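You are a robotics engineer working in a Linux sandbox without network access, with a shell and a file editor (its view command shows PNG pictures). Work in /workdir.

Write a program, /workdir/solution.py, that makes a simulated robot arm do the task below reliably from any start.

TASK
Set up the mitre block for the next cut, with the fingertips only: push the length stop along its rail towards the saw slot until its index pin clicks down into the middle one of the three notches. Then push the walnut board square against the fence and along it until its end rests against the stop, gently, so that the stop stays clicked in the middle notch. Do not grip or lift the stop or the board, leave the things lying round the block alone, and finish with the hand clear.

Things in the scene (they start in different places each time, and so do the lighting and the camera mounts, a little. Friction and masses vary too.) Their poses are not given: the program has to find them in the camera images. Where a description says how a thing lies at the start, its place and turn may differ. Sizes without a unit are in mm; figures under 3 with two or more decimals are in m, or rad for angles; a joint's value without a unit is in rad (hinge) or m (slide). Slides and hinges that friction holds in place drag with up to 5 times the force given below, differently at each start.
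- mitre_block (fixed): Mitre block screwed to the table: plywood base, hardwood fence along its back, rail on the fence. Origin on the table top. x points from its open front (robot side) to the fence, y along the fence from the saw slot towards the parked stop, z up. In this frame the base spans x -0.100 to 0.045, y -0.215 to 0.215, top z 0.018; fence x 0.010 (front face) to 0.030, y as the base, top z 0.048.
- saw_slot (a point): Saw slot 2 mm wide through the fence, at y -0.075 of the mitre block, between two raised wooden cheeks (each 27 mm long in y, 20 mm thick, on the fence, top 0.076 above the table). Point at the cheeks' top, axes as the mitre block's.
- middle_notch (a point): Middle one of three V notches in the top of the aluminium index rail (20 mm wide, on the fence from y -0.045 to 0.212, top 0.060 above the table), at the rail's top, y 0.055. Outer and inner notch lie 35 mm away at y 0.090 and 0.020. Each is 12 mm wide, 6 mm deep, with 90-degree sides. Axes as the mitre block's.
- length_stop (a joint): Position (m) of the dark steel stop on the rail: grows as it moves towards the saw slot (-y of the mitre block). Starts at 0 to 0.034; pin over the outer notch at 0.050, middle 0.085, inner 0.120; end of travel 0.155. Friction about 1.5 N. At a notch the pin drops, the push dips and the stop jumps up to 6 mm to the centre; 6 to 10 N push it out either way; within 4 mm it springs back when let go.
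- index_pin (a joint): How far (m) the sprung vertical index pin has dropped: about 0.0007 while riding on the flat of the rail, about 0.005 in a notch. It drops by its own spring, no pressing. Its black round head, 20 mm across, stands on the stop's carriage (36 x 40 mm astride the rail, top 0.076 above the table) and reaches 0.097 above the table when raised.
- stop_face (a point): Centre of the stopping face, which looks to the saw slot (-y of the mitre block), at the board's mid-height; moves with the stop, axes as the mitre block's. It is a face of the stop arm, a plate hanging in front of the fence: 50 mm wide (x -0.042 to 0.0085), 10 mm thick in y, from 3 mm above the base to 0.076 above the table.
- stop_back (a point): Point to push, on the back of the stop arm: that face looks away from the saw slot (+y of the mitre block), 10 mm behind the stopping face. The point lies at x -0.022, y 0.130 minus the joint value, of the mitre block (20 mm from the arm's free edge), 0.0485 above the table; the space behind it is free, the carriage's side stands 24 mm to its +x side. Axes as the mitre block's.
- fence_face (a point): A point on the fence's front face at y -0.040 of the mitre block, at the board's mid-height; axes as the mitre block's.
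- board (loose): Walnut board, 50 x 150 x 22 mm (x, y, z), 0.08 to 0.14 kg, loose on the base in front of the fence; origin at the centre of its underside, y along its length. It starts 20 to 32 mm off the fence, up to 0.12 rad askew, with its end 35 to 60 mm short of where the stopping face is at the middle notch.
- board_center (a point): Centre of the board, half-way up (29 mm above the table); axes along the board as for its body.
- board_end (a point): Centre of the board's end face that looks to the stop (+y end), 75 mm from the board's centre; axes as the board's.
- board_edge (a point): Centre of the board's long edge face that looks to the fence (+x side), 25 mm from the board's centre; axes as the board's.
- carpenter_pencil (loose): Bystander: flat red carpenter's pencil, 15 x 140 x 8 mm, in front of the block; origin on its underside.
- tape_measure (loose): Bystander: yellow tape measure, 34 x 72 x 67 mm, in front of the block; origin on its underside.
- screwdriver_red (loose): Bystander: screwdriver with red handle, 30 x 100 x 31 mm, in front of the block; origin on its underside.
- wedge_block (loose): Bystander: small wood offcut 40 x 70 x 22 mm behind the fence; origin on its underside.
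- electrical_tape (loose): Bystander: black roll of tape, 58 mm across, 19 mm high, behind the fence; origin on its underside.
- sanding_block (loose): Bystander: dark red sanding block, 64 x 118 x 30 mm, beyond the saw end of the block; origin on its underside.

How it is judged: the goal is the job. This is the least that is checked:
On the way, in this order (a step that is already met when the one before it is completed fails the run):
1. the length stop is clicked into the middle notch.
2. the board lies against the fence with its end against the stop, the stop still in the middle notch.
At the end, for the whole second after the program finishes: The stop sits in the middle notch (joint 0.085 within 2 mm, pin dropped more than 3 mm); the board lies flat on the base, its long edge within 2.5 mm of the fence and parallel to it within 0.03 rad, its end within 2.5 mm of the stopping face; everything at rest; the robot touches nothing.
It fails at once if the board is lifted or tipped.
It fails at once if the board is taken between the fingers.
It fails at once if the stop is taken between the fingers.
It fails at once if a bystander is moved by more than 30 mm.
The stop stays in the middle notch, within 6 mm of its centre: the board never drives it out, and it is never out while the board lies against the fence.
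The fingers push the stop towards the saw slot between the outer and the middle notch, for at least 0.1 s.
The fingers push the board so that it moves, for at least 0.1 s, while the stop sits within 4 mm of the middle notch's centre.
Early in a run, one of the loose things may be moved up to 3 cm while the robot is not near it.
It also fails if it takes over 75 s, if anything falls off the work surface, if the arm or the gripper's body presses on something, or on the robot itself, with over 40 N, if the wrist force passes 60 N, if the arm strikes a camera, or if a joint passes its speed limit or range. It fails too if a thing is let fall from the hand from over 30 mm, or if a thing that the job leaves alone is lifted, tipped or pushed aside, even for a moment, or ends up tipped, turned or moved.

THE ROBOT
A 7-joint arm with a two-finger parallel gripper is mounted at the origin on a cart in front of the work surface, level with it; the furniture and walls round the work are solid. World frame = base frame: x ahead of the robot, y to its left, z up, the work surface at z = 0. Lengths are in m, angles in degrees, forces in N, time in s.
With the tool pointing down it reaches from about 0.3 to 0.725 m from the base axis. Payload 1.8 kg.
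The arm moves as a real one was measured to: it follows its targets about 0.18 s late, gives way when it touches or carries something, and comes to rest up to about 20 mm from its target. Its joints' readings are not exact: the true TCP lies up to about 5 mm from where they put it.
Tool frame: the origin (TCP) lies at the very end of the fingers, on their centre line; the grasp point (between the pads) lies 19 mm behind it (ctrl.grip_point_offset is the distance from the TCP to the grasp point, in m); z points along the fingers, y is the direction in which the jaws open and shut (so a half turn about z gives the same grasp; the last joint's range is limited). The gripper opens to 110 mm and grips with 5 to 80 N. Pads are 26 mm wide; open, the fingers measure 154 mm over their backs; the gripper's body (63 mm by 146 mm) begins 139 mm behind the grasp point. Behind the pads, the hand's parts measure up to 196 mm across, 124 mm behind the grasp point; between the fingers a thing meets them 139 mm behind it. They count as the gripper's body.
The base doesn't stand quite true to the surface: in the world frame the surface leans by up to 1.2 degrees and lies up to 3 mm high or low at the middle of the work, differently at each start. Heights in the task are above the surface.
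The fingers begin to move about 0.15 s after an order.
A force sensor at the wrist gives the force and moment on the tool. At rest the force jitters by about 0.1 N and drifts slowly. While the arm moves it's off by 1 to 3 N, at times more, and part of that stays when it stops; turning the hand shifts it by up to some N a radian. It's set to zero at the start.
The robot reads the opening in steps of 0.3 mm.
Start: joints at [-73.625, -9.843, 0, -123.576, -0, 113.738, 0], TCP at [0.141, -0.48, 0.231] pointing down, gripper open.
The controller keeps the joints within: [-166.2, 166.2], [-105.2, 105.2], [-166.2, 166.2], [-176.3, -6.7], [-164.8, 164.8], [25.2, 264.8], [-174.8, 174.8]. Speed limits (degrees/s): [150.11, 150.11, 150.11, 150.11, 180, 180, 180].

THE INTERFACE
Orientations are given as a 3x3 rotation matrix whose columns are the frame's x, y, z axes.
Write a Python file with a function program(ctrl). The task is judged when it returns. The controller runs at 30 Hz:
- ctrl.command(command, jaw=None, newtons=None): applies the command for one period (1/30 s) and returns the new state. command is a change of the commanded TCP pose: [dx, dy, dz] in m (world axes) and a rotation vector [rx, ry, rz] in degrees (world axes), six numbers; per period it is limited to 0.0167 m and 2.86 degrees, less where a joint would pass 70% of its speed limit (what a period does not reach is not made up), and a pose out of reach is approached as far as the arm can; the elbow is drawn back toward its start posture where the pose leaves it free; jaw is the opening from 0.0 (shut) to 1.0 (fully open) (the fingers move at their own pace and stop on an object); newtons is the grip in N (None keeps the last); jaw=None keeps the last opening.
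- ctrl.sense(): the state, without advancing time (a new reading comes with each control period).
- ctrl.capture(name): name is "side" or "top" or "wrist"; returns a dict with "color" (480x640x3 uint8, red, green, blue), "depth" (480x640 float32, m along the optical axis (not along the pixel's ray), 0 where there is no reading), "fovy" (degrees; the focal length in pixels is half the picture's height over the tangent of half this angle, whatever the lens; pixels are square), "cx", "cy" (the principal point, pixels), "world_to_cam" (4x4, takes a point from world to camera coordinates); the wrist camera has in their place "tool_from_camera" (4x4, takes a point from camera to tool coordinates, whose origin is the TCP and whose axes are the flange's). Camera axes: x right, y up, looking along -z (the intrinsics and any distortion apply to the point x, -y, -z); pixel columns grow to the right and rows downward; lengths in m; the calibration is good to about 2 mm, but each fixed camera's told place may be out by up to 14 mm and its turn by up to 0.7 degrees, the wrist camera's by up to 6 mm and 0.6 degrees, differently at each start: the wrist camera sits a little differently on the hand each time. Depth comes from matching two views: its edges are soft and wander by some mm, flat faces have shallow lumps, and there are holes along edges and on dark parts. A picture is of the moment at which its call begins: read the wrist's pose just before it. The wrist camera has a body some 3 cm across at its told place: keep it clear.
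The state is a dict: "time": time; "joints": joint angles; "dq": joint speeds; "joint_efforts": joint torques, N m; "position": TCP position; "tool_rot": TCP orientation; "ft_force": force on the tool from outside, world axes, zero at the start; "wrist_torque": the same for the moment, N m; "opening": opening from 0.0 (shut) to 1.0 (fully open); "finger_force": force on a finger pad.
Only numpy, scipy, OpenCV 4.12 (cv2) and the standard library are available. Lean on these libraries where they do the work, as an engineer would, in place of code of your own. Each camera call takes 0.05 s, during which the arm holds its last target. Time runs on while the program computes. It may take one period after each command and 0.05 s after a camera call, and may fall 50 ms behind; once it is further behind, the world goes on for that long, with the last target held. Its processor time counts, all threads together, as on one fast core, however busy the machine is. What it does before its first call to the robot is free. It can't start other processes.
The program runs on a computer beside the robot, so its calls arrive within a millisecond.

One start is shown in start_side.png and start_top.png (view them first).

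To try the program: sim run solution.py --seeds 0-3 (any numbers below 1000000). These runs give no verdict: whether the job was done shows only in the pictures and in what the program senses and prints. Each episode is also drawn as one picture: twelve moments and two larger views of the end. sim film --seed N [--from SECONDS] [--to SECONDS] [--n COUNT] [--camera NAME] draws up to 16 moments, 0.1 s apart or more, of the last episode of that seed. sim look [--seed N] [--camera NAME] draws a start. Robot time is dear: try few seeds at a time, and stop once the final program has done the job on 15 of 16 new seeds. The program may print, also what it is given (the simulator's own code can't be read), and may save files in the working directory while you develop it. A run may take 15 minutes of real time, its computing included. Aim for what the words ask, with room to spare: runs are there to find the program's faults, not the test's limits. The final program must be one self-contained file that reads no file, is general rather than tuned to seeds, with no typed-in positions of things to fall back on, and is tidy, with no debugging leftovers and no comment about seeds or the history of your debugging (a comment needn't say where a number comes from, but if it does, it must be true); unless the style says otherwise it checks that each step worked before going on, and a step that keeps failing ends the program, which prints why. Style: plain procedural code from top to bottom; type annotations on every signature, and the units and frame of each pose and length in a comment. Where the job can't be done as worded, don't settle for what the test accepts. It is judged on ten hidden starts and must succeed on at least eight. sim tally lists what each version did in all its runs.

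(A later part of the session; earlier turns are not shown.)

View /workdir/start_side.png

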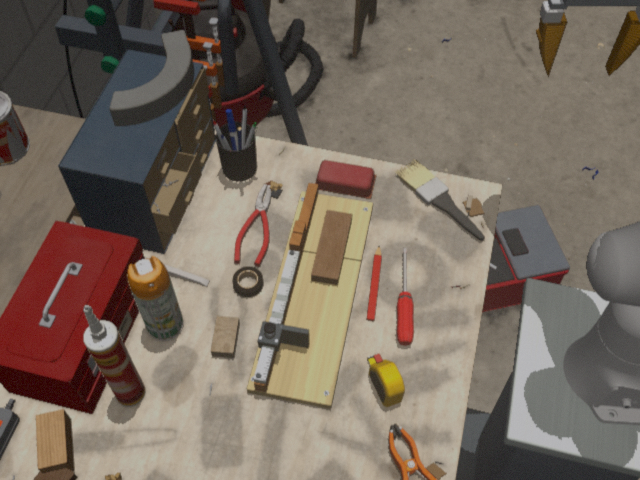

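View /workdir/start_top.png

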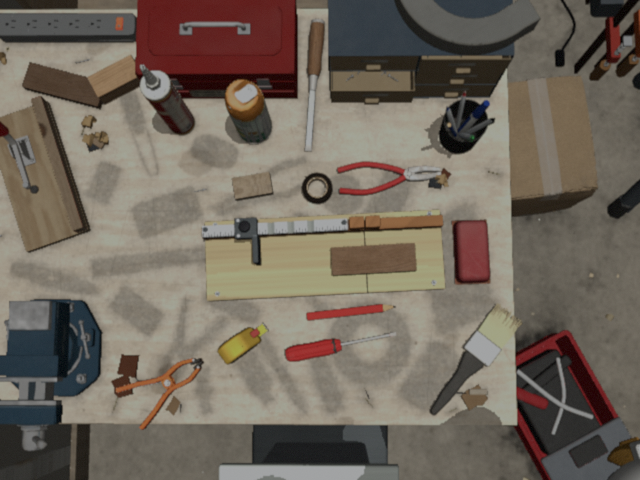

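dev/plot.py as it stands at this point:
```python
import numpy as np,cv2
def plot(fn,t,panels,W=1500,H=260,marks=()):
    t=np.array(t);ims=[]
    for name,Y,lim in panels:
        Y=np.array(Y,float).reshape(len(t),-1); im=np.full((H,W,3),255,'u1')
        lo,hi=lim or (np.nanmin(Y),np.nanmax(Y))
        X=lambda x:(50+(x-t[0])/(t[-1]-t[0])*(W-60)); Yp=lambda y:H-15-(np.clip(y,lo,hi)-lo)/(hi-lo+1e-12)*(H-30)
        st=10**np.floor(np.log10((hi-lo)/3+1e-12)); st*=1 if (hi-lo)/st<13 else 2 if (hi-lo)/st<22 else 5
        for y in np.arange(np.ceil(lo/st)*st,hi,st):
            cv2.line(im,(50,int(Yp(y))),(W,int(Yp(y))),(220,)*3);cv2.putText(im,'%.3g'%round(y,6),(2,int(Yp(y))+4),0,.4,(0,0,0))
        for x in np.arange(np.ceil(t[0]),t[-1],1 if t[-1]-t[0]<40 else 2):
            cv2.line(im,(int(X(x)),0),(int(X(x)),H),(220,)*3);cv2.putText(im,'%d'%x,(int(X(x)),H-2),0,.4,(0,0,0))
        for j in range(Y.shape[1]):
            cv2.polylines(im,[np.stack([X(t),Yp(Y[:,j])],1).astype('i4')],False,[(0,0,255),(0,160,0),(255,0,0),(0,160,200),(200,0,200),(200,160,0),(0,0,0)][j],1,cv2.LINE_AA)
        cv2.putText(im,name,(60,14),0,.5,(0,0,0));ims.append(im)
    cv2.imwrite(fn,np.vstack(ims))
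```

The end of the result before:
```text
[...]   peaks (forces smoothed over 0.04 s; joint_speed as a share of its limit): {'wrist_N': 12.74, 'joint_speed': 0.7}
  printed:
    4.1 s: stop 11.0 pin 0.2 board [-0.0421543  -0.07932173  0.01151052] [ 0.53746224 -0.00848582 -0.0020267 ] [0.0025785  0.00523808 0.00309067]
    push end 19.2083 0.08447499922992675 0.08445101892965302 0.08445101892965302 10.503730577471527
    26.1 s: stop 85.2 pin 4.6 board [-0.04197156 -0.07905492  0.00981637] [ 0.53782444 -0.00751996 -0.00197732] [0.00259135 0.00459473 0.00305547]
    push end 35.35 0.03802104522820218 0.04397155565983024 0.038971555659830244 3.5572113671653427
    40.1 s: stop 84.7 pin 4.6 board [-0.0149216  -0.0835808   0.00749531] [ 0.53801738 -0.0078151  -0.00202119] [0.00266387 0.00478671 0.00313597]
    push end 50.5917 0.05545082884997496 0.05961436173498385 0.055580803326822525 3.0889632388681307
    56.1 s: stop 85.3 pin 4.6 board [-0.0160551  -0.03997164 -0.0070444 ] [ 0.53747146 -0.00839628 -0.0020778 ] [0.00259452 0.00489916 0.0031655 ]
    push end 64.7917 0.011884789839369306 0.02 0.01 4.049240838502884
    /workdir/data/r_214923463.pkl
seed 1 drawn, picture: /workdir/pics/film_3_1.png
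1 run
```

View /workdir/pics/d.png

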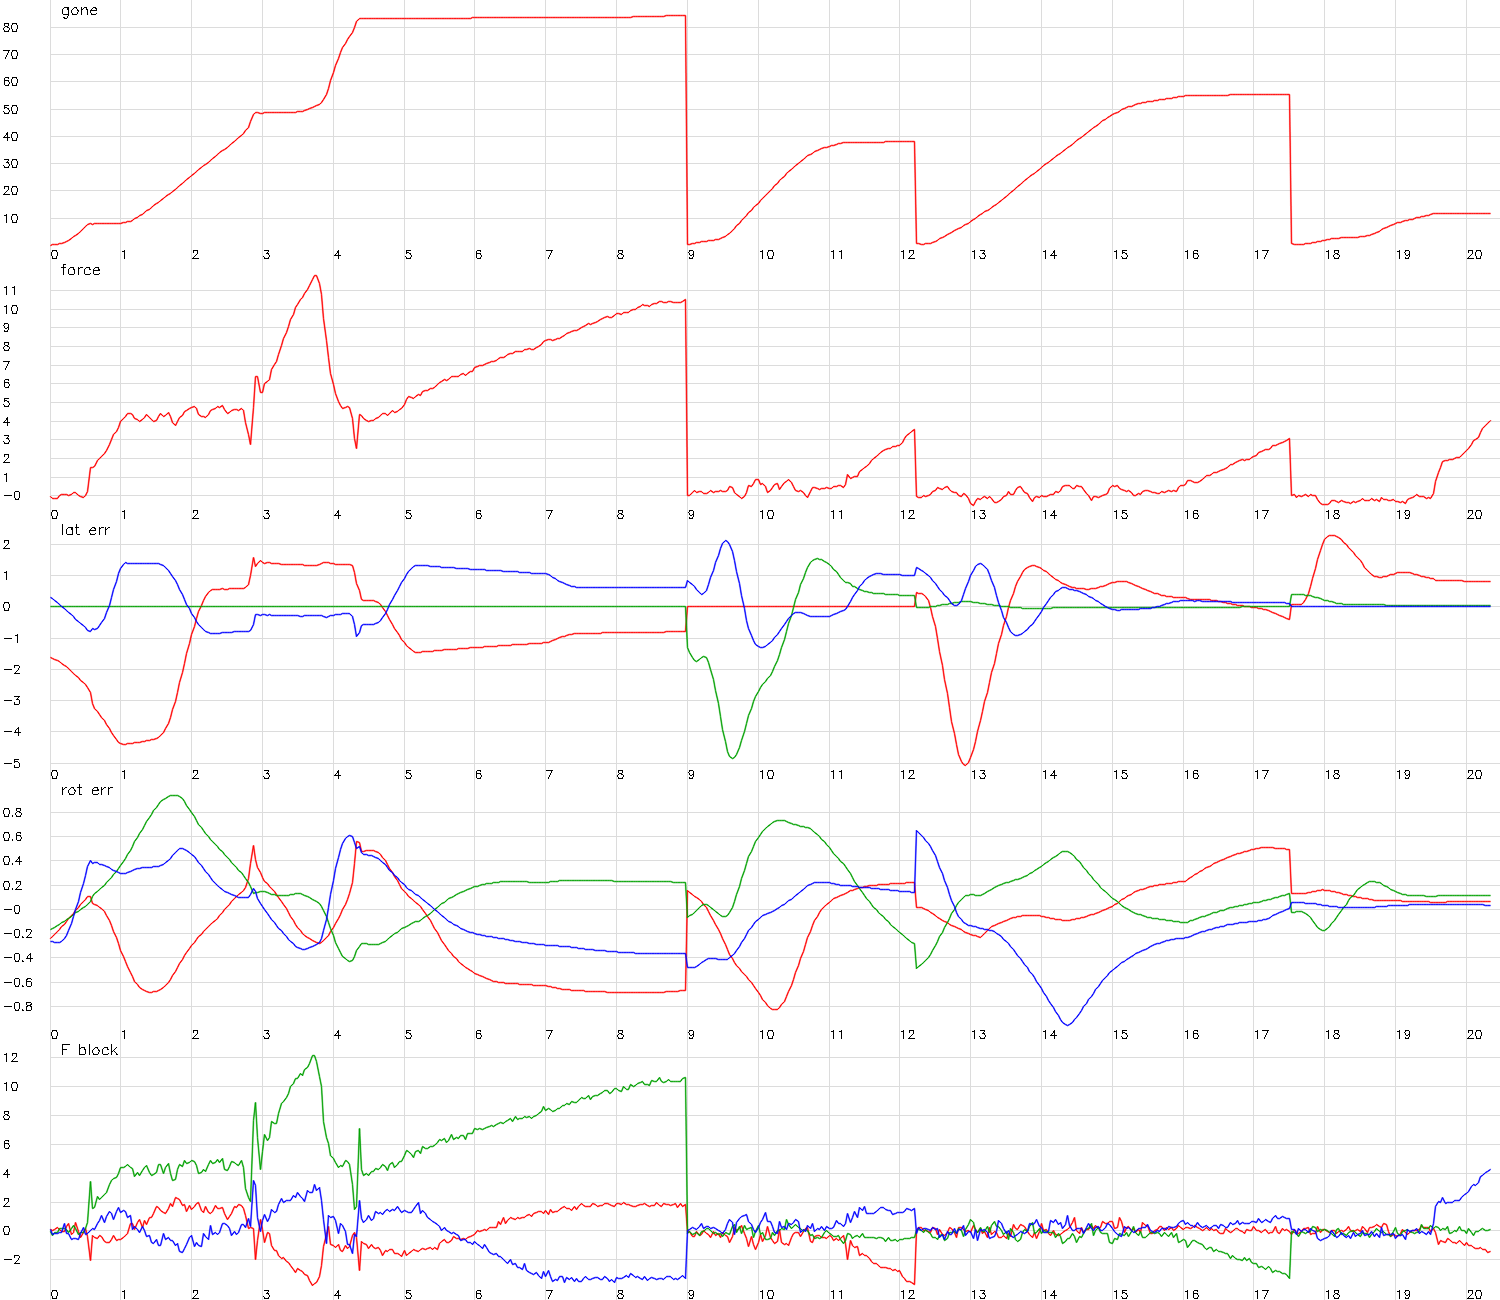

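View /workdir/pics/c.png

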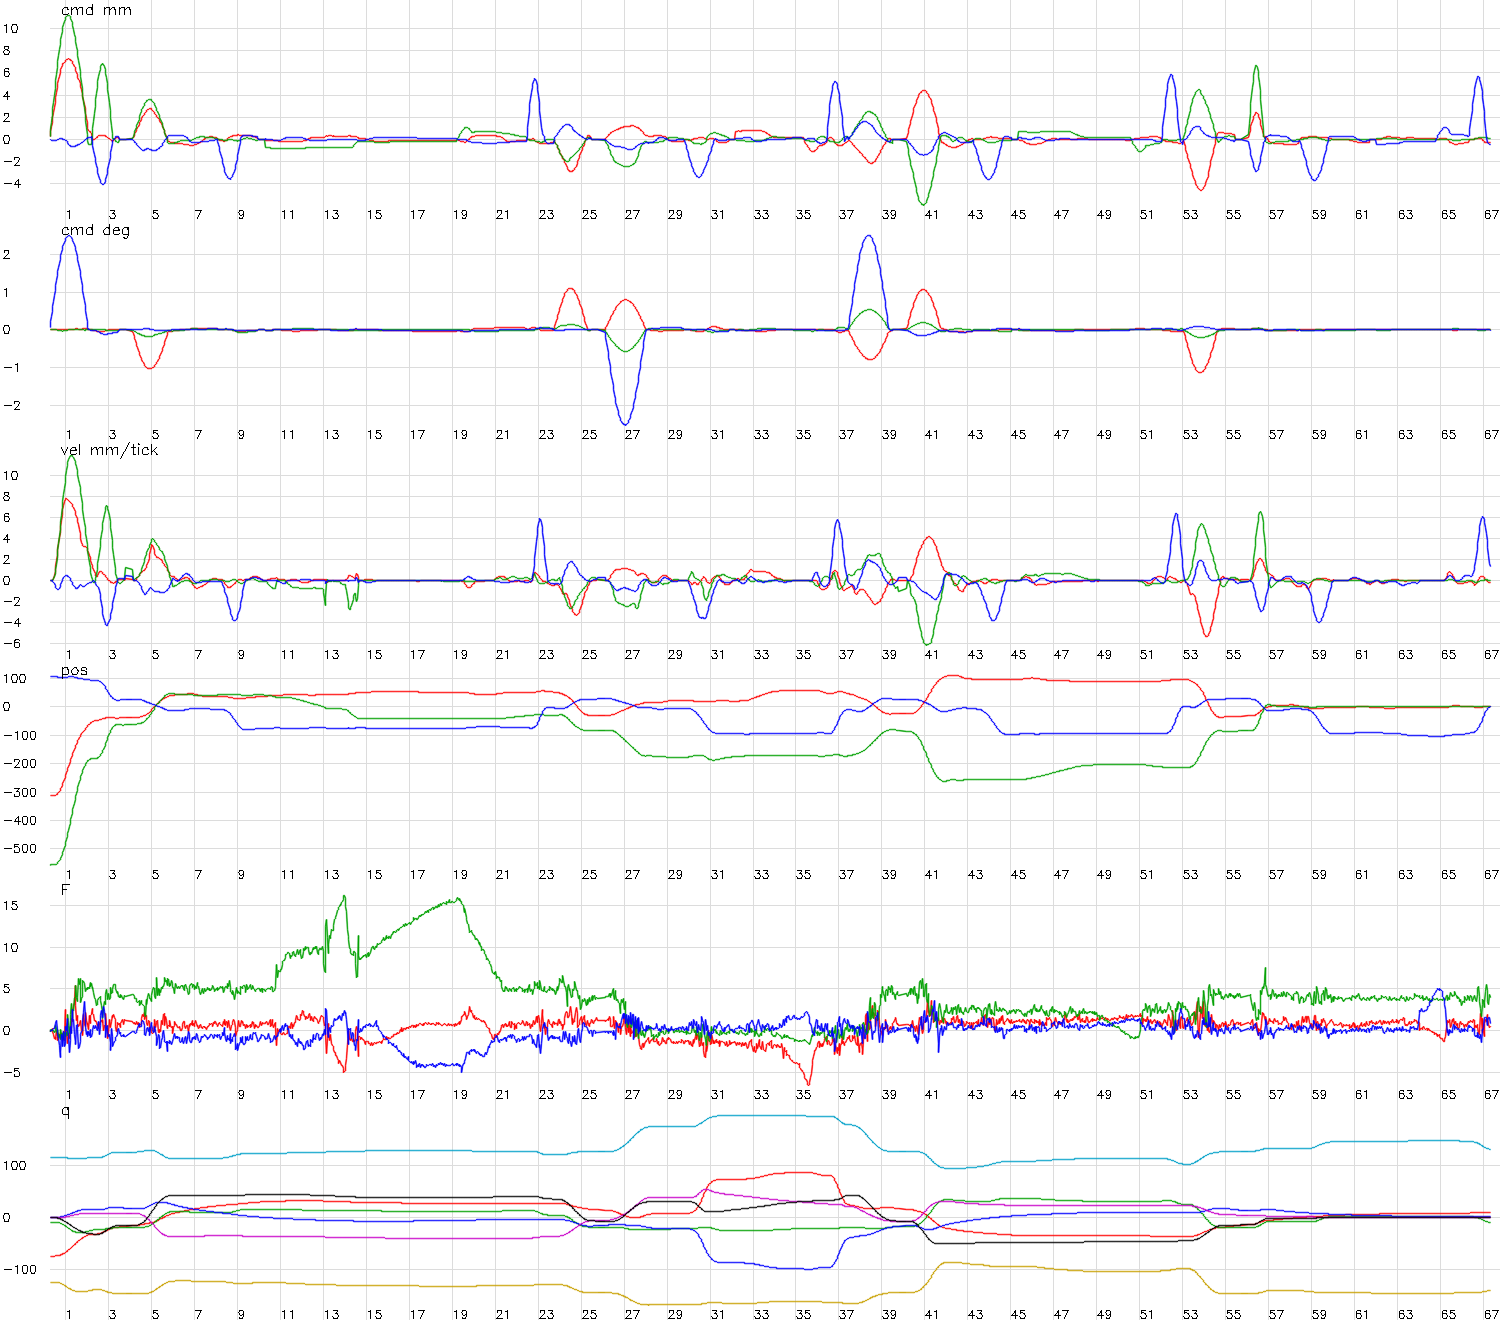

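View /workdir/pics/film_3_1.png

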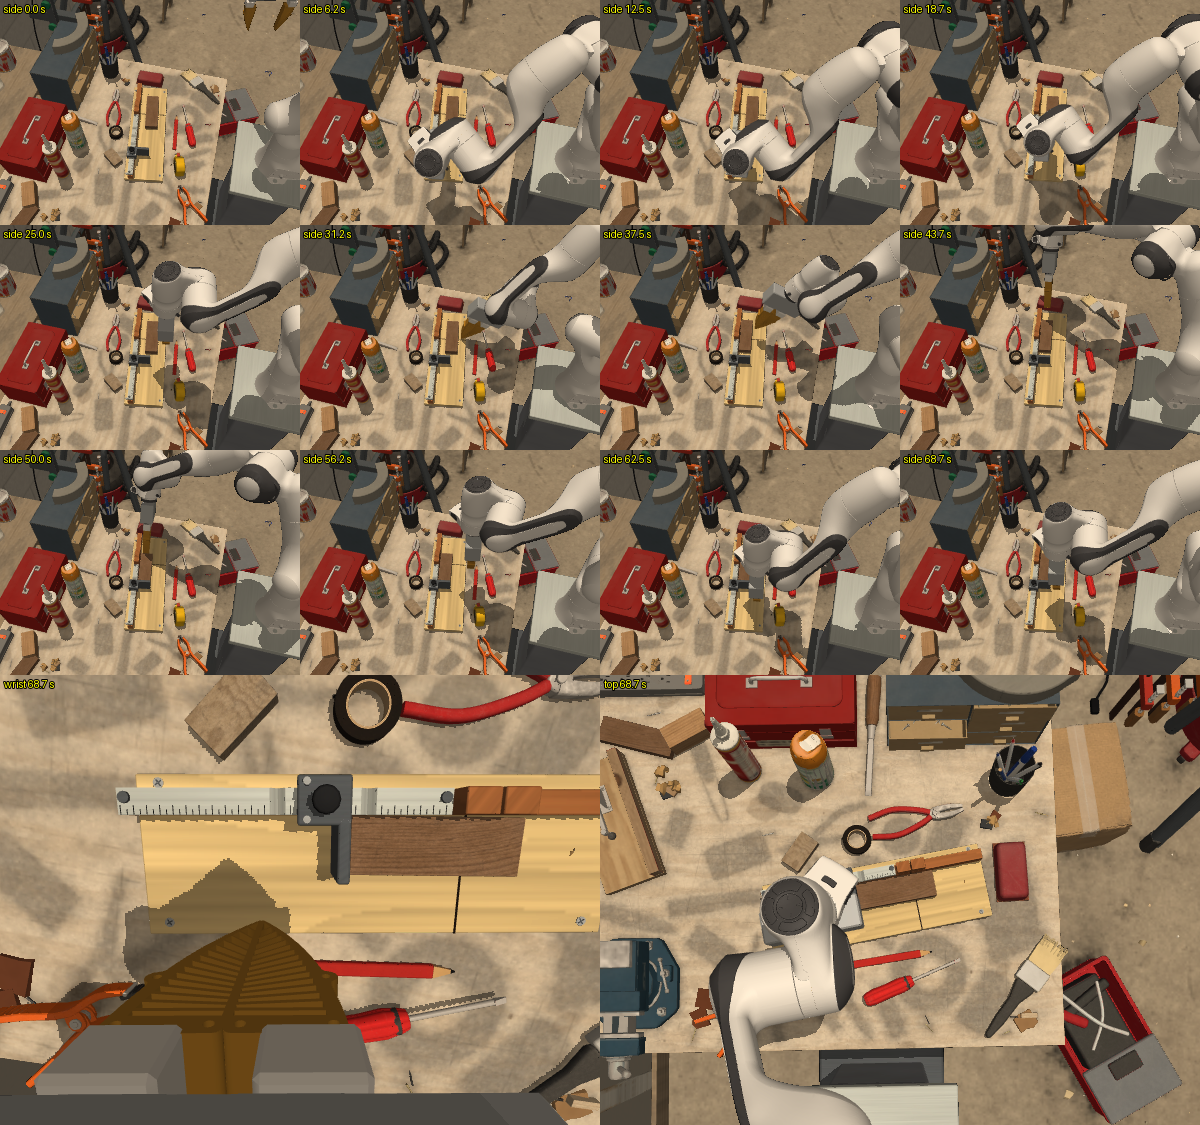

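```bash
cd /workdir; cat > solution.py <<'E'
"""Set up the mitre block: click the stop into the middle notch, then lay the board against fence and stop.

The top camera finds the block roughly. Before and after every push the wrist camera measures block, stop and
board from above. Each push is made with the back of one fingertip, the gripper shut, and ends when the wrist
feels the thing seat.

Lengths are in m, angles in rad, forces in N and times in s. A pose is a 4x4 matrix; a_from_b takes points from
frame b to frame a. The block frame has its origin on the table top, x towards the fence, y along the fence
towards the parked stop and z up.
"""
from typing import Any, NamedTuple

import cv2
import numpy as np
from scipy.optimize import least_squares
from scipy.spatial.transform import Rotation

Rectangle = tuple[float, float, float, float]  # x min, x max, y min, y max; m

# The things' shapes: m, block frame. A top is a height above the table.
BASE, BASE_TOP = (-0.100, 0.045, -0.215, 0.215), 0.018
FENCE, FENCE_TOP = (0.010, 0.030, -0.215, 0.215), 0.048
RAIL, RAIL_TOP = (0.010, 0.030, -0.045, 0.212), 0.060
CHEEKS = (0.010, 0.030, -0.103, -0.047)
STOP_ARM, STOP_TOP = (-0.042, 0.0085, 0.120, 0.130), 0.076  # at joint value 0
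PIN_X, PIN_Y, PIN_TOP = 0.020, 0.140, 0.097  # at joint value 0, pin raised
MIDDLE_NOTCH = 0.085  # m, the stop's joint value
BOARD, BOARD_TOP = (-0.025, 0.025, -0.075, 0.075), 0.040  # this rectangle is in the board's own frame

# The shut fingers, a wedge: m, tool frame.
FINGER_SIDE_X = 0.0120  # the ribbed flat side that faces the wrist camera
FINGER_ROOT_Z = -0.1215  # the level ledge at the fingers' root

# Where the TCP goes: m, block frame. A lead is how far ahead of the TCP the finger touches.
SURVEY = (-0.110, 0.020, 0.150)  # the wrist camera sees the whole block from here
HOVER_Z = 0.115  # above everything on the block
STOP_PUSH_X, STOP_PUSH_Z, STOP_LEAD = -0.025, 0.050, 0.004
STOP_LEAN = np.radians(32)  # stands the finger's back upright, so that it cannot ride up over the stop
BOARD_PUSH_Z, BOARD_LEAD = 0.029, 0.009  # hand upright: the finger's sloping back holds the board down
END_PUSH_X = (-0.025, -0.017)  # from, to: drifting towards the fence keeps the board's tail in
END_PUSH_YAW = -0.05  # rad; the finger's front corner leads, which keeps the board's nose in
STANDOFF = 0.015  # gap between finger and thing as the hand comes down

# Motion.
PERIOD = 1 / 30  # s
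LAG_PERIODS = 5  # how late the arm follows its target
GAIN = 1.3  # 1/s, on the pose error
FINE_GAIN, FINE_ERROR = 2.7, 0.0015  # 1/s more on position errors up to this size (m), against joint friction
PUSH_SPEED, CREEP_SPEED, RETREAT_SPEED = 0.022, 0.009, 0.040  # m/s
SEAT_WINDOW = 0.007  # m, either side of where a push is expected to end
SEAT_FORCE = 2.0  # N above the sliding drag: the thing has arrived
STOP_JAM_FORCE, BOARD_JAM_FORCE, BUMP_FORCE = 25.0, 4.5, 12.0  # N

# When a step counts as done, and when to give up.
NOTCH_TOLERANCE, PIN_DROPPED, GAP_TOLERANCE = 0.0018, 0.003, 0.0015  # m
STOP_PUSHES, BOARD_PUSHES = 3, 5
LAST_PUSH_START = 62.0  # s; a later push might not finish in time


class StepFailed(Exception):
    """A step cannot be completed; the message says why."""


class Scene(NamedTuple):
    """What one look from above shows."""
    world_from_block: np.ndarray  # m
    stop: float  # m, joint value
    pin_drop: float  # m
    board: np.ndarray  # x, y (m) and yaw (rad), block frame


# ---------------------------------------------------------------- geometry

def planar_pose(x: float, y: float, yaw: float) -> np.ndarray:
    """The pose moved by x, y (m) and turned by yaw (rad) about z, in the parent frame."""
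    pose = np.eye(4)
    pose[:3, :3] = Rotation.from_euler("z", yaw).as_matrix()
    pose[:2, 3] = x, y
    return pose


def hand_pose(position: tuple[float, float, float], yaw: float = 0.0, lean: float = 0.0) -> np.ndarray:
    """block_from_tool: TCP at position (m, block frame), fingers down, leant about x, then turned about z (rad)."""
    pose = np.eye(4)
    pose[:3, :3] = Rotation.from_euler("xz", [np.pi + lean, yaw]).as_matrix()
    pose[:3, 3] = position
    return pose


def tool_pose(state: dict) -> np.ndarray:
    """world_from_tool (m) as the joints report it."""
    pose = np.eye(4)
    pose[:3, :3], pose[:3, 3] = state["tool_rot"], state["position"]
    return pose


def pose_difference(goal: np.ndarray, start: np.ndarray) -> np.ndarray:
    """The shift (m) and rotation vector (rad) from start to goal; all in the world frame."""
    return np.r_[goal[:3, 3] - start[:3, 3], Rotation.from_matrix(goal[:3, :3] @ start[:3, :3].T).as_rotvec()]


def transform(a_from_b: np.ndarray, points: np.ndarray) -> np.ndarray:
    """Points (..., 3; m) taken from frame b to frame a."""
    return points @ a_from_b[:3, :3].T + a_from_b[:3, 3]


def rectangle_distance(points: np.ndarray, rectangle: Rectangle) -> np.ndarray:
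    """How far (m) points in the rectangle's frame lie outside it, negative inside."""
    x, y = points[..., 0], points[..., 1]
    return np.maximum.reduce([rectangle[0] - x, x - rectangle[1], rectangle[2] - y, y - rectangle[3]])


# ---------------------------------------------------------------- perception

def camera_points(shot: dict) -> np.ndarray:
    """The point (m, camera frame) seen by each pixel, NaN where there is no reading."""
    depth = cv2.medianBlur(shot["depth"], 3)
    depth[depth <= 0] = np.nan
    rows, columns = np.indices(depth.shape)
    focal = depth.shape[0] / 2 / np.tan(np.radians(shot["fovy"]) / 2)  # pixels
    return np.dstack([(columns - shot["cx"]) * depth / focal, (shot["cy"] - rows) * depth / focal, -depth])


def calibrate_wrist_camera(points: np.ndarray, told: np.ndarray) -> np.ndarray:
    """The told tool_from_camera (m), shifted to put the shut fingers among the points (m, camera frame) in place."""
    x, y, z = transform(told, points).reshape(-1, 3).T  # m, tool frame
    ledge = (abs(x) < 0.004) & (abs(y) < 0.006) & (abs(z - FINGER_ROOT_Z) < 0.012)
    side = (abs(x - FINGER_SIDE_X) < 0.010) & (abs(y) < 0.040) & (abs(z + 0.035) < 0.020)
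    if min(ledge.sum(), side.sum()) < 100:
        raise StepFailed("the wrist camera does not see the shut fingers")
    side_x = np.median(x[side])
    middle_y = np.percentile(y[side & (abs(x - side_x) < 0.002)], [5, 10, 90, 95]).mean()
    tool_from_camera = told.copy()
    tool_from_camera[:3, 3] -= side_x - FINGER_SIDE_X, middle_y, np.median(z[ledge]) - FINGER_ROOT_Z
    return tool_from_camera


def find_table(points: np.ndarray) -> np.ndarray:
    """world_from_table (m): the largest plane near z = 0 among the pixels' points (m, world frame)."""
    near = points[::6, ::6].reshape(-1, 3)
    near = near[abs(near[:, 2]) < 0.05]
    if len(near) < 500:
        raise StepFailed("the table is not in view")
    design, heights = np.c_[near[:, :2], np.ones(len(near))], near[:, 2]
    triples = np.random.default_rng(0).integers(len(near), size=(150, 3))
    planes = (np.linalg.pinv(design[triples]) @ heights[triples, None])[..., 0]
    plane = planes[np.argmax((abs(planes @ design.T - heights) < 0.002).sum(axis=1))]
    for _ in range(3):
        on_plane = abs(design @ plane - heights) < 0.0025
        plane = np.linalg.lstsq(design[on_plane], heights[on_plane], rcond=None)[0]
    world_from_table = np.eye(4)
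    world_from_table[:3, :3] = Rotation.align_vectors([[-plane[0], -plane[1], 1.0]], [[0.0, 0.0, 1.0]])[0].as_matrix()
    world_from_table[2, 3] = plane[2]
    return world_from_table


def search_block(points: np.ndarray) -> np.ndarray:
    """A rough world_from_block (m), by matching the block's height map to the pixels' points (m, world frame)."""
    cell, cells, half = 0.004, 300, 65  # the map's cell (m); its side and half the template's side (cells)
    corner = np.array([0.0, -cell * cells / 2])  # the map's first cell: m, table frame
    world_from_table = find_table(points)
    seen = transform(np.linalg.inv(world_from_table), points).reshape(-1, 3)  # m, table frame
    seen = seen[(seen[:, 2] > -0.02) & (seen[:, 2] < HOVER_Z)]
    rows, columns = np.clip(np.rint((seen[:, :2] - corner) / cell).astype(int), 0, cells - 1).T
    heights = np.zeros((cells, cells), np.float32)
    heights[rows, columns] = np.clip(seen[:, 2], 0.0, RAIL_TOP)
    grid = np.dstack([*(np.indices((2 * half + 1,) * 2) - half) * cell, np.zeros((2 * half + 1,) * 2)])
    best_score, table_from_block = 0.0, np.eye(4)
    for yaw in np.radians(np.arange(-40, 41, 2)):
        local = transform(planar_pose(0.0, 0.0, -yaw), grid)  # m, block frame
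        template = np.zeros(grid.shape[:2], np.float32)
        for rectangle, top in ((BASE, BASE_TOP), (FENCE, FENCE_TOP), (RAIL, RAIL_TOP), (CHEEKS, RAIL_TOP)):
            template[rectangle_distance(local, rectangle) < 0] = top
        mask = (rectangle_distance(local, BASE) < 0.02).astype(np.float32)
        error, _, (column, row), _ = cv2.minMaxLoc(cv2.matchTemplate(heights, template, cv2.TM_SQDIFF, mask=mask))
        score = 1.0 - error / np.sum(template ** 2)
        if score > best_score:
            best_score, table_from_block = score, planar_pose(*(corner + cell * (np.array([row, column]) + half)), yaw)
    if best_score < 0.5:
        raise StepFailed("the mitre block was not found")
    return world_from_table @ table_from_block


def outline(points: np.ndarray, eye: np.ndarray, bottom: float, top: float) -> np.ndarray:
    """Where the pixels' points, seen from the eye, step from height bottom to top (all m, block frame).

    Each of the n edge points comes in two versions (2, n, 3): where the depth crosses half height, which is
    right for a wall in view, and where that ray passes the top, which is right for a hidden wall.
    The inner of the two is the one that applies.
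    """
    level = (bottom + top) / 2
    crossings = []
    for a, b in ((points[1:], points[:-1]), (points[:, 1:], points[:, :-1])):
        crosses = (a[..., 2] - level) * (b[..., 2] - level) < 0
        a, b = a[crosses], b[crosses]
        crossings.append(a + (b - a) * (level - a[:, 2:]) / (b[:, 2:] - a[:, 2:]))
    halfway = np.concatenate(crossings)
    return np.stack([halfway, eye + (halfway - eye) * (top - eye[2]) / (level - eye[2])])


def misfit(place: np.ndarray, shapes: list[tuple[Rectangle, np.ndarray]]) -> np.ndarray:
    """How far (m) the outlines lie from their rectangles put at place (x, y in m, yaw in rad; the outlines' frame)."""
    inverse = np.linalg.inv(planar_pose(*place))
    return np.concatenate([rectangle_distance(transform(inverse, edge), rectangle).min(axis=0)
                           for rectangle, edge in shapes])


def fit_outlines(name: str, shapes: list[tuple[Rectangle, np.ndarray]], guess: list[float], free: list[int],
                 least_points: int) -> np.ndarray:
    """The place (x, y in m, yaw in rad; the outlines' frame) that fits best, changing only the guess's free entries."""
    place, axes = np.array(guess), np.eye(3)[free]
    for reach in (0.010, 0.003):  # m; edge points farther off belong to something else
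        near = [(rectangle, edge[:, abs(misfit(place, [(rectangle, edge)])) < reach]) for rectangle, edge in shapes]
        if sum(edge.shape[1] for _, edge in near) < least_points:
            raise StepFailed(f"too little of the {name}'s outline is in view")
        fit = least_squares(lambda change: 1000 * misfit(place + change @ axes, near), np.zeros(len(free)),
                            loss="soft_l1", ftol=1e-5)
        place = place + fit.x @ axes
    return place


def find_block(points: np.ndarray, eye: np.ndarray) -> np.ndarray:
    """world_from_block (m) from the pixels' points and the camera's place (m, world frame)."""
    rough = search_block(points)
    points, eye = transform(np.linalg.inv(rough), points), transform(np.linalg.inv(rough), eye)
    shapes = [(BASE, outline(points, eye, 0.0, BASE_TOP)), (RAIL, outline(points, eye, BASE_TOP, RAIL_TOP))]
    return rough @ planar_pose(*fit_outlines("block", shapes, [0.0, 0.0, 0.0], [0, 1, 2], 800))


def find_stop(points: np.ndarray, eye: np.ndarray) -> tuple[float, float]:
    """The stop's joint value and its pin's drop (m) from the pixels' points and the camera's place (m, block frame)."""
    heights = points[..., 2]
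    head = points[(rectangle_distance(points, RAIL) < 0.002) & (abs(heights - PIN_TOP + 0.003) < 0.007)]
    if len(head) < 40:
        raise StepFailed("the index pin was not found")
    shapes = [(STOP_ARM, outline(points, eye, BASE_TOP, STOP_TOP))]
    joint = -fit_outlines("stop", shapes, [0.0, np.median(head[:, 1]) - PIN_Y, 0.0], [1], 40)[1]
    from_pin = np.hypot(points[..., 0] - PIN_X, points[..., 1] - PIN_Y + joint)
    crown = heights[(from_pin < 0.007) & (heights > STOP_TOP)]
    carriage = heights[(abs(from_pin - 0.015) < 0.002) & (abs(heights - STOP_TOP) < 0.004)]
    return joint, PIN_TOP - STOP_TOP - (np.median(crown) - np.median(carriage))


def find_board(points: np.ndarray, eye: np.ndarray) -> np.ndarray:
    """The board's x, y (m) and yaw (rad) from the pixels' points and the camera's place (m); all in the block frame."""
    level = (abs(points[..., 2] - BOARD_TOP) < 0.003) & (points[..., 0] < FENCE[0])
    level &= rectangle_distance(points, BASE) < 0.01
    level = cv2.morphologyEx(level.astype(np.uint8), cv2.MORPH_OPEN, np.ones((5, 5), np.uint8))
    count, labels, stats, _ = cv2.connectedComponentsWithStats(level)
    if count < 2:
        raise StepFailed("the board was not found lying on the base")
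    face = points[labels == 1 + np.argmax(stats[1:, cv2.CC_STAT_AREA])]
    (x, y), _, degrees = cv2.minAreaRect(face[:, :2].astype(np.float32))
    shapes = [(BOARD, outline(points, eye, BASE_TOP, BOARD_TOP))]
    return fit_outlines("board", shapes, [x, y, np.radians((degrees + 45) % 90 - 45)], [0, 1, 2], 200)


# ---------------------------------------------------------------- motion

def servo(ctrl: Any, step: np.ndarray, error: np.ndarray) -> dict:
    """One period with the fingers shut: take the step and a share of the error (both m and rad, world axes)."""
    change = step + PERIOD * GAIN * error
    change[:3] += PERIOD * FINE_GAIN * np.clip(error[:3], -FINE_ERROR, FINE_ERROR)
    return ctrl.command([*change[:3], *np.degrees(change[3:])], jaw=0.0, newtons=10.0)


def rest(ctrl: Any, duration: float) -> np.ndarray:
    """Hold the target for the duration (s); returns the mean wrist force (N, world axes)."""
    return np.mean([ctrl.command([0.0] * 6)["ft_force"] for _ in range(round(duration / PERIOD))], axis=0)


def move(ctrl: Any, goal: np.ndarray, speed: float, tolerance: float) -> bool:
    """Go straight to goal (world_from_tool, m) at a mean speed (m/s) and settle within the tolerance (m).

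    Returns False if the hand comes down on something or stays well away from the goal.
    """
    state = ctrl.sense()
    upward_force = state["ft_force"][2]
    whole = pose_difference(goal, tool_pose(state))
    duration = max(np.linalg.norm(whole[:3]) / speed, np.linalg.norm(whole[3:5]) / 0.35, abs(whole[5]) / 0.8, 0.7)
    periods = round(duration / PERIOD)
    for period in range(periods + LAG_PERIODS + 45):
        shares = np.clip((period + np.array([-LAG_PERIODS, 0, 1])) / periods, 0, 1)
        due, before, after = (1 - np.cos(np.pi * shares)) / 2
        error = pose_difference(goal, tool_pose(state)) - (1 - due) * whole
        if due == 1 and np.linalg.norm(error[:3]) < tolerance:
            return True
        if state["ft_force"][2] - upward_force > BUMP_FORCE:
            return False
        state = servo(ctrl, (after - before) * whole, error)
    return bool(np.linalg.norm(error[:3]) < tolerance + 0.004)


def slide(ctrl: Any, line: np.ndarray, direction: np.ndarray, speed: float) -> tuple[float, np.ndarray]:
    """One period at a speed (m/s) along the line through a pose (world_from_tool, m) in a direction (world axes).

    Returns how far along the line the TCP then is (m) and the wrist force (N, world axes).
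    """
    error = pose_difference(line, tool_pose(ctrl.sense()))
    error[:3] -= (error[:3] @ direction) * direction
    state = servo(ctrl, np.r_[direction * speed * PERIOD, np.zeros(3)], error)
    return (state["position"] - line[:3, 3]) @ direction, state["ft_force"]


def push_until_seated(ctrl: Any, line: np.ndarray, travel: np.ndarray, drag: float, jam_force: float) -> float:
    """Push from a pose (world_from_tool, m) through about travel (m, world axes) until the force rises; back off.

    Takes the sliding drag (N) to expect and returns the one that was felt.
    """
    length = np.linalg.norm(travel)
    direction = travel / length
    zero = rest(ctrl, 0.3)
    gone = (ctrl.sense()["position"] - line[:3, 3]) @ direction  # m along the line
    force, pace, drags = 0.0, 0.0, [drag] * 3
    for _ in range(round((length / PUSH_SPEED + 5.0) / PERIOD)):
        speed = np.clip(2.0 * (length - gone), CREEP_SPEED, PUSH_SPEED)
        speed -= 0.7 * max(pace - 1.3 * PUSH_SPEED, 0.0)  # rein in the arm as it springs out of a notch
        now, wrist_force = slide(ctrl, line, direction, speed)
        pace, gone = (now - gone) / PERIOD, now
        force += 0.4 * ((zero - wrist_force) @ direction - force)
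        if pace > CREEP_SPEED / 2 and gone > STANDOFF + 0.003:
            drags.append(force)
        seated = gone > length - SEAT_WINDOW and force > np.median(drags) + SEAT_FORCE
        if seated or force > jam_force or gone > length + SEAT_WINDOW:
            break
    print(f"  push ended {1000 * (gone - length):+.1f} mm from plan at {force:.1f} N (drag {np.median(drags):.1f} N)")
    for _ in range(round(3.0 / PERIOD)):
        if slide(ctrl, line, direction, -RETREAT_SPEED)[0] < gone - 0.004:
            break
    return float(np.median(drags))


def push(ctrl: Any, scene: Scene, start: np.ndarray, travel: tuple[float, float], drag: float,
         jam_force: float) -> float:
    """Come down to start (block_from_tool, m), push through about travel (m, block x and y) and rise again.

    Takes the sliding drag (N) to expect and returns the one that was felt.
    """
    if ctrl.sense()["time"] > LAST_PUSH_START:
        raise StepFailed("there is no time left for another push")
    above = start.copy()  # block_from_tool, m
    above[2, 3] = HOVER_Z
    line = scene.world_from_block @ start  # world_from_tool, m
    if move(ctrl, scene.world_from_block @ above, 0.14, 0.006) and move(ctrl, line, 0.06, 0.0025):
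        drag = push_until_seated(ctrl, line, scene.world_from_block[:3, :2] @ travel, drag, jam_force)
    else:
        print("  the hand did not get to the start of the push")
    above[:2, 3] = transform(np.linalg.inv(scene.world_from_block), ctrl.sense()["position"])[:2]
    if not move(ctrl, scene.world_from_block @ above, 0.09, 0.015):
        raise StepFailed("the hand cannot rise from the block")
    return drag


# ---------------------------------------------------------------- the job

def board_gaps(scene: Scene) -> tuple[float, float]:
    """The widest gap (m) between the board's edge and the fence, and between its end and the stopping face."""
    corners = np.array([[BOARD[1], BOARD[2], 0.0], [BOARD[1], BOARD[3], 0.0], [BOARD[0], BOARD[3], 0.0]])
    corners = transform(planar_pose(*scene.board), corners)  # m, block frame
    return FENCE[0] - corners[:2, 0].min(), STOP_ARM[2] - scene.stop - corners[1:, 1].min()


def stop_is_seated(scene: Scene) -> bool:
    """Whether the pin is down in the middle notch."""
    return abs(scene.stop - MIDDLE_NOTCH) < NOTCH_TOLERANCE and scene.pin_drop > PIN_DROPPED


def survey(ctrl: Any, world_from_block: np.ndarray, speed: float = 0.14) -> Scene:
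    """Go above the block, last seen at world_from_block (m), at a mean speed (m/s) and measure the scene."""
    if not move(ctrl, world_from_block @ hand_pose(SURVEY), speed, 0.010):
        raise StepFailed("the hand cannot get above the block")
    rest(ctrl, 0.3)
    world_from_tool, shot = tool_pose(ctrl.sense()), ctrl.capture("wrist")
    points = camera_points(shot)  # m, camera frame
    world_from_camera = world_from_tool @ calibrate_wrist_camera(points, np.array(shot["tool_from_camera"]))
    world_from_block = find_block(transform(world_from_camera, points), world_from_camera[:3, 3])
    block_from_camera = np.linalg.inv(world_from_block) @ world_from_camera
    points, eye = transform(block_from_camera, points), block_from_camera[:3, 3]  # m, block frame
    scene = Scene(world_from_block, *find_stop(points, eye), find_board(points, eye))
    to_fence, to_stop = board_gaps(scene)
    print(f"{ctrl.sense()['time']:.1f} s: stop at {1000 * scene.stop:.1f} mm, pin down {1000 * scene.pin_drop:.1f} mm; "
          f"board {1000 * to_fence:.1f} mm from fence, {1000 * to_stop:.1f} mm from stop, {scene.board[2]:+.3f} rad")
    return scene


def push_stop(ctrl: Any, scene: Scene, drag: float) -> float:
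    """Push the stop to the middle notch, by its face if it has gone past; takes and returns its drag (N)."""
    way = -1.0 if scene.stop < MIDDLE_NOTCH else 1.0  # along block y
    face_y = (STOP_ARM[3] if way < 0 else STOP_ARM[2]) - scene.stop  # m, block frame
    start = hand_pose((STOP_PUSH_X, face_y - way * (STOP_LEAD + STANDOFF), STOP_PUSH_Z), lean=way * STOP_LEAN)
    return push(ctrl, scene, start, (0.0, way * STANDOFF + scene.stop - MIDDLE_NOTCH), drag, STOP_JAM_FORCE)


def push_board_to_fence(ctrl: Any, scene: Scene) -> None:
    """Push the middle of the board's front edge until the fence has squared it."""
    x, y, _ = scene.board
    start_x = x + BOARD[0] - BOARD_LEAD - STANDOFF  # m, block frame
    end_x = FENCE[0] - (BOARD[1] - BOARD[0]) - BOARD_LEAD  # m, block frame
    start = hand_pose((start_x, y, BOARD_PUSH_Z), yaw=-np.pi / 2)
    push(ctrl, scene, start, (end_x - start_x, 0.0), 0.5, BOARD_JAM_FORCE)


def push_board_to_stop(ctrl: Any, scene: Scene) -> None:
    """Push the board's far end along the fence until its near end meets the stop."""
    start_y = max(scene.board[1] + BOARD[2] - BOARD_LEAD - STANDOFF, BASE[2])  # m, block frame; stays over the base
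    end_y = STOP_ARM[2] - scene.stop - (BOARD[3] - BOARD[2]) - BOARD_LEAD  # m, block frame
    start = hand_pose((END_PUSH_X[0], start_y, BOARD_PUSH_Z), yaw=END_PUSH_YAW)
    push(ctrl, scene, start, (END_PUSH_X[1] - END_PUSH_X[0], end_y - start_y), 0.5, BOARD_JAM_FORCE)


def set_stop(ctrl: Any, scene: Scene) -> Scene:
    """Click the stop into the middle notch; returns the scene afterwards."""
    drag = 1.5  # N
    for _ in range(STOP_PUSHES):
        drag = push_stop(ctrl, scene, drag)
        scene = survey(ctrl, scene.world_from_block)
        if stop_is_seated(scene):
            return scene
    raise StepFailed("the stop does not click into the middle notch")


def set_board(ctrl: Any, scene: Scene) -> None:
    """Lay the board against the fence and then against the stop, leaving the hand above the block."""
    for _ in range(BOARD_PUSHES):
        if board_gaps(scene)[0] > GAP_TOLERANCE:
            push_board_to_fence(ctrl, scene)
        else:
            push_board_to_stop(ctrl, scene)
        scene = survey(ctrl, scene.world_from_block)
        if not stop_is_seated(scene):
            raise StepFailed("the stop has left the middle notch")
        if max(board_gaps(scene)) <= GAP_TOLERANCE:
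            return
    raise StepFailed("the board does not come to lie against fence and stop")


def program(ctrl: Any) -> None:
    """Do the job, or print why it could not be done."""
    try:
        shot = ctrl.capture("top")
        world_from_block = search_block(transform(np.linalg.inv(shot["world_to_cam"]), camera_points(shot)))  # m
        scene = survey(ctrl, world_from_block, speed=0.22)
        scene = set_stop(ctrl, scene)
        set_board(ctrl, scene)
        print("Done: the stop is in the middle notch and the board lies against fence and stop.")
    except StepFailed as reason:
        print(f"Stopped: {reason}.")
E
cat > dev/an.py <<'E'
import pickle,sys,glob,os,numpy as np
sys.path.insert(0,'/workdir');from solution import *
from plot import plot
fn=sys.argv[1];o=pickle.load(open(fn,'rb'));L=o['log']
n,st,shot=o['shots'][-1];P=camera_points(shot);C=tool_pose(st)@calibrate_wrist_camera(P,np.array(shot['tool_from_camera']));B=find_block(transform(C,P),C[:3,3])
t=np.array([s['time'] for c,s in L]);p=transform(np.linalg.inv(B),np.array([s['position'] for c,s in L]))*1e3;F=np.array([s['ft_force'] for c,s in L])@B[:3,:3]
plot(sys.argv[2],t,[('x',p[:,0],(-115,0)),('y',p[:,1],(-200,160)),('z',p[:,2],(15,70)),('F',F,None),('q',[s['joints'] for c,s in L],None)],W=1900,H=260)
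E
cat solution.py dev/wrap.txt > dev/run.py; sim run dev/run.py --seeds 2-3
```

```text
seed 2: ran (44.88 s, 1.37 s of it while the program computed)
  peaks (forces smoothed over 0.04 s; joint_speed as a share of its limit): {'wrist_N': 12.6, 'joint_speed': 0.34}
  printed:
    4.0 s: stop at 20.5 mm, pin down 0.0 mm; board 26.8 mm from fence, 120.9 mm from stop, -0.049 rad
      push ended +0.1 mm from plan at 6.8 N (drag 4.8 N)
    19.8 s: stop at 85.1 mm, pin down 4.4 mm; board 27.3 mm from fence, 56.5 mm from stop, -0.055 rad
      push ended -0.0 mm from plan at 2.8 N (drag 0.6 N)
    31.3 s: stop at 85.3 mm, pin down 4.5 mm; board -0.0 mm from fence, 53.9 mm from stop, -0.002 rad
      push ended +3.4 mm from plan at 2.5 N (drag 0.4 N)
    43.5 s: stop at 85.8 mm, pin down 4.4 mm; board 0.4 mm from fence, -0.7 mm from stop, +0.008 rad
    Done: the stop is in the middle notch and the board lies against fence and stop.
    /workdir/data/r_215126250.pkl
seed 3: ran (44.69 s, 1.24 s of it while the program computed)
  peaks (forces smoothed over 0.04 s; joint_speed as a share of its limit): {'wrist_N': 11.38, 'joint_speed': 0.38}
  printed:
    3.5 s: stop at 3.7 mm, pin down 0.3 mm; board 30.8 mm from fence, 130.6 mm from stop, +0.055 rad
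      push ended -0.7 mm from plan at 5.2 N (drag 3.2 N)
    19.7 s: stop at 85.4 mm, pin down 4.6 mm; board 31.0 mm from fence, 49.2 mm from stop, +0.054 rad
      push ended -0.6 mm from plan at 2.8 N (drag 0.7 N)
    31.1 s: stop at 85.4 mm, pin down 4.6 mm; board 0.7 mm from fence, 47.6 mm from stop, +0.005 rad
      push ended +1.7 mm from plan at 2.8 N (drag 0.7 N)
    43.3 s: stop at 85.6 mm, pin down 4.6 mm; board 0.1 mm from fence, -0.8 mm from stop, +0.002 rad
    Done: the stop is in the middle notch and the board lies against fence and stop.
    /workdir/data/r_215125752.pkl
seed 2 drawn, picture: /workdir/pics/film_5_2.png
seed 3 drawn, picture: /workdir/pics/film_5_3.png
2 run
```

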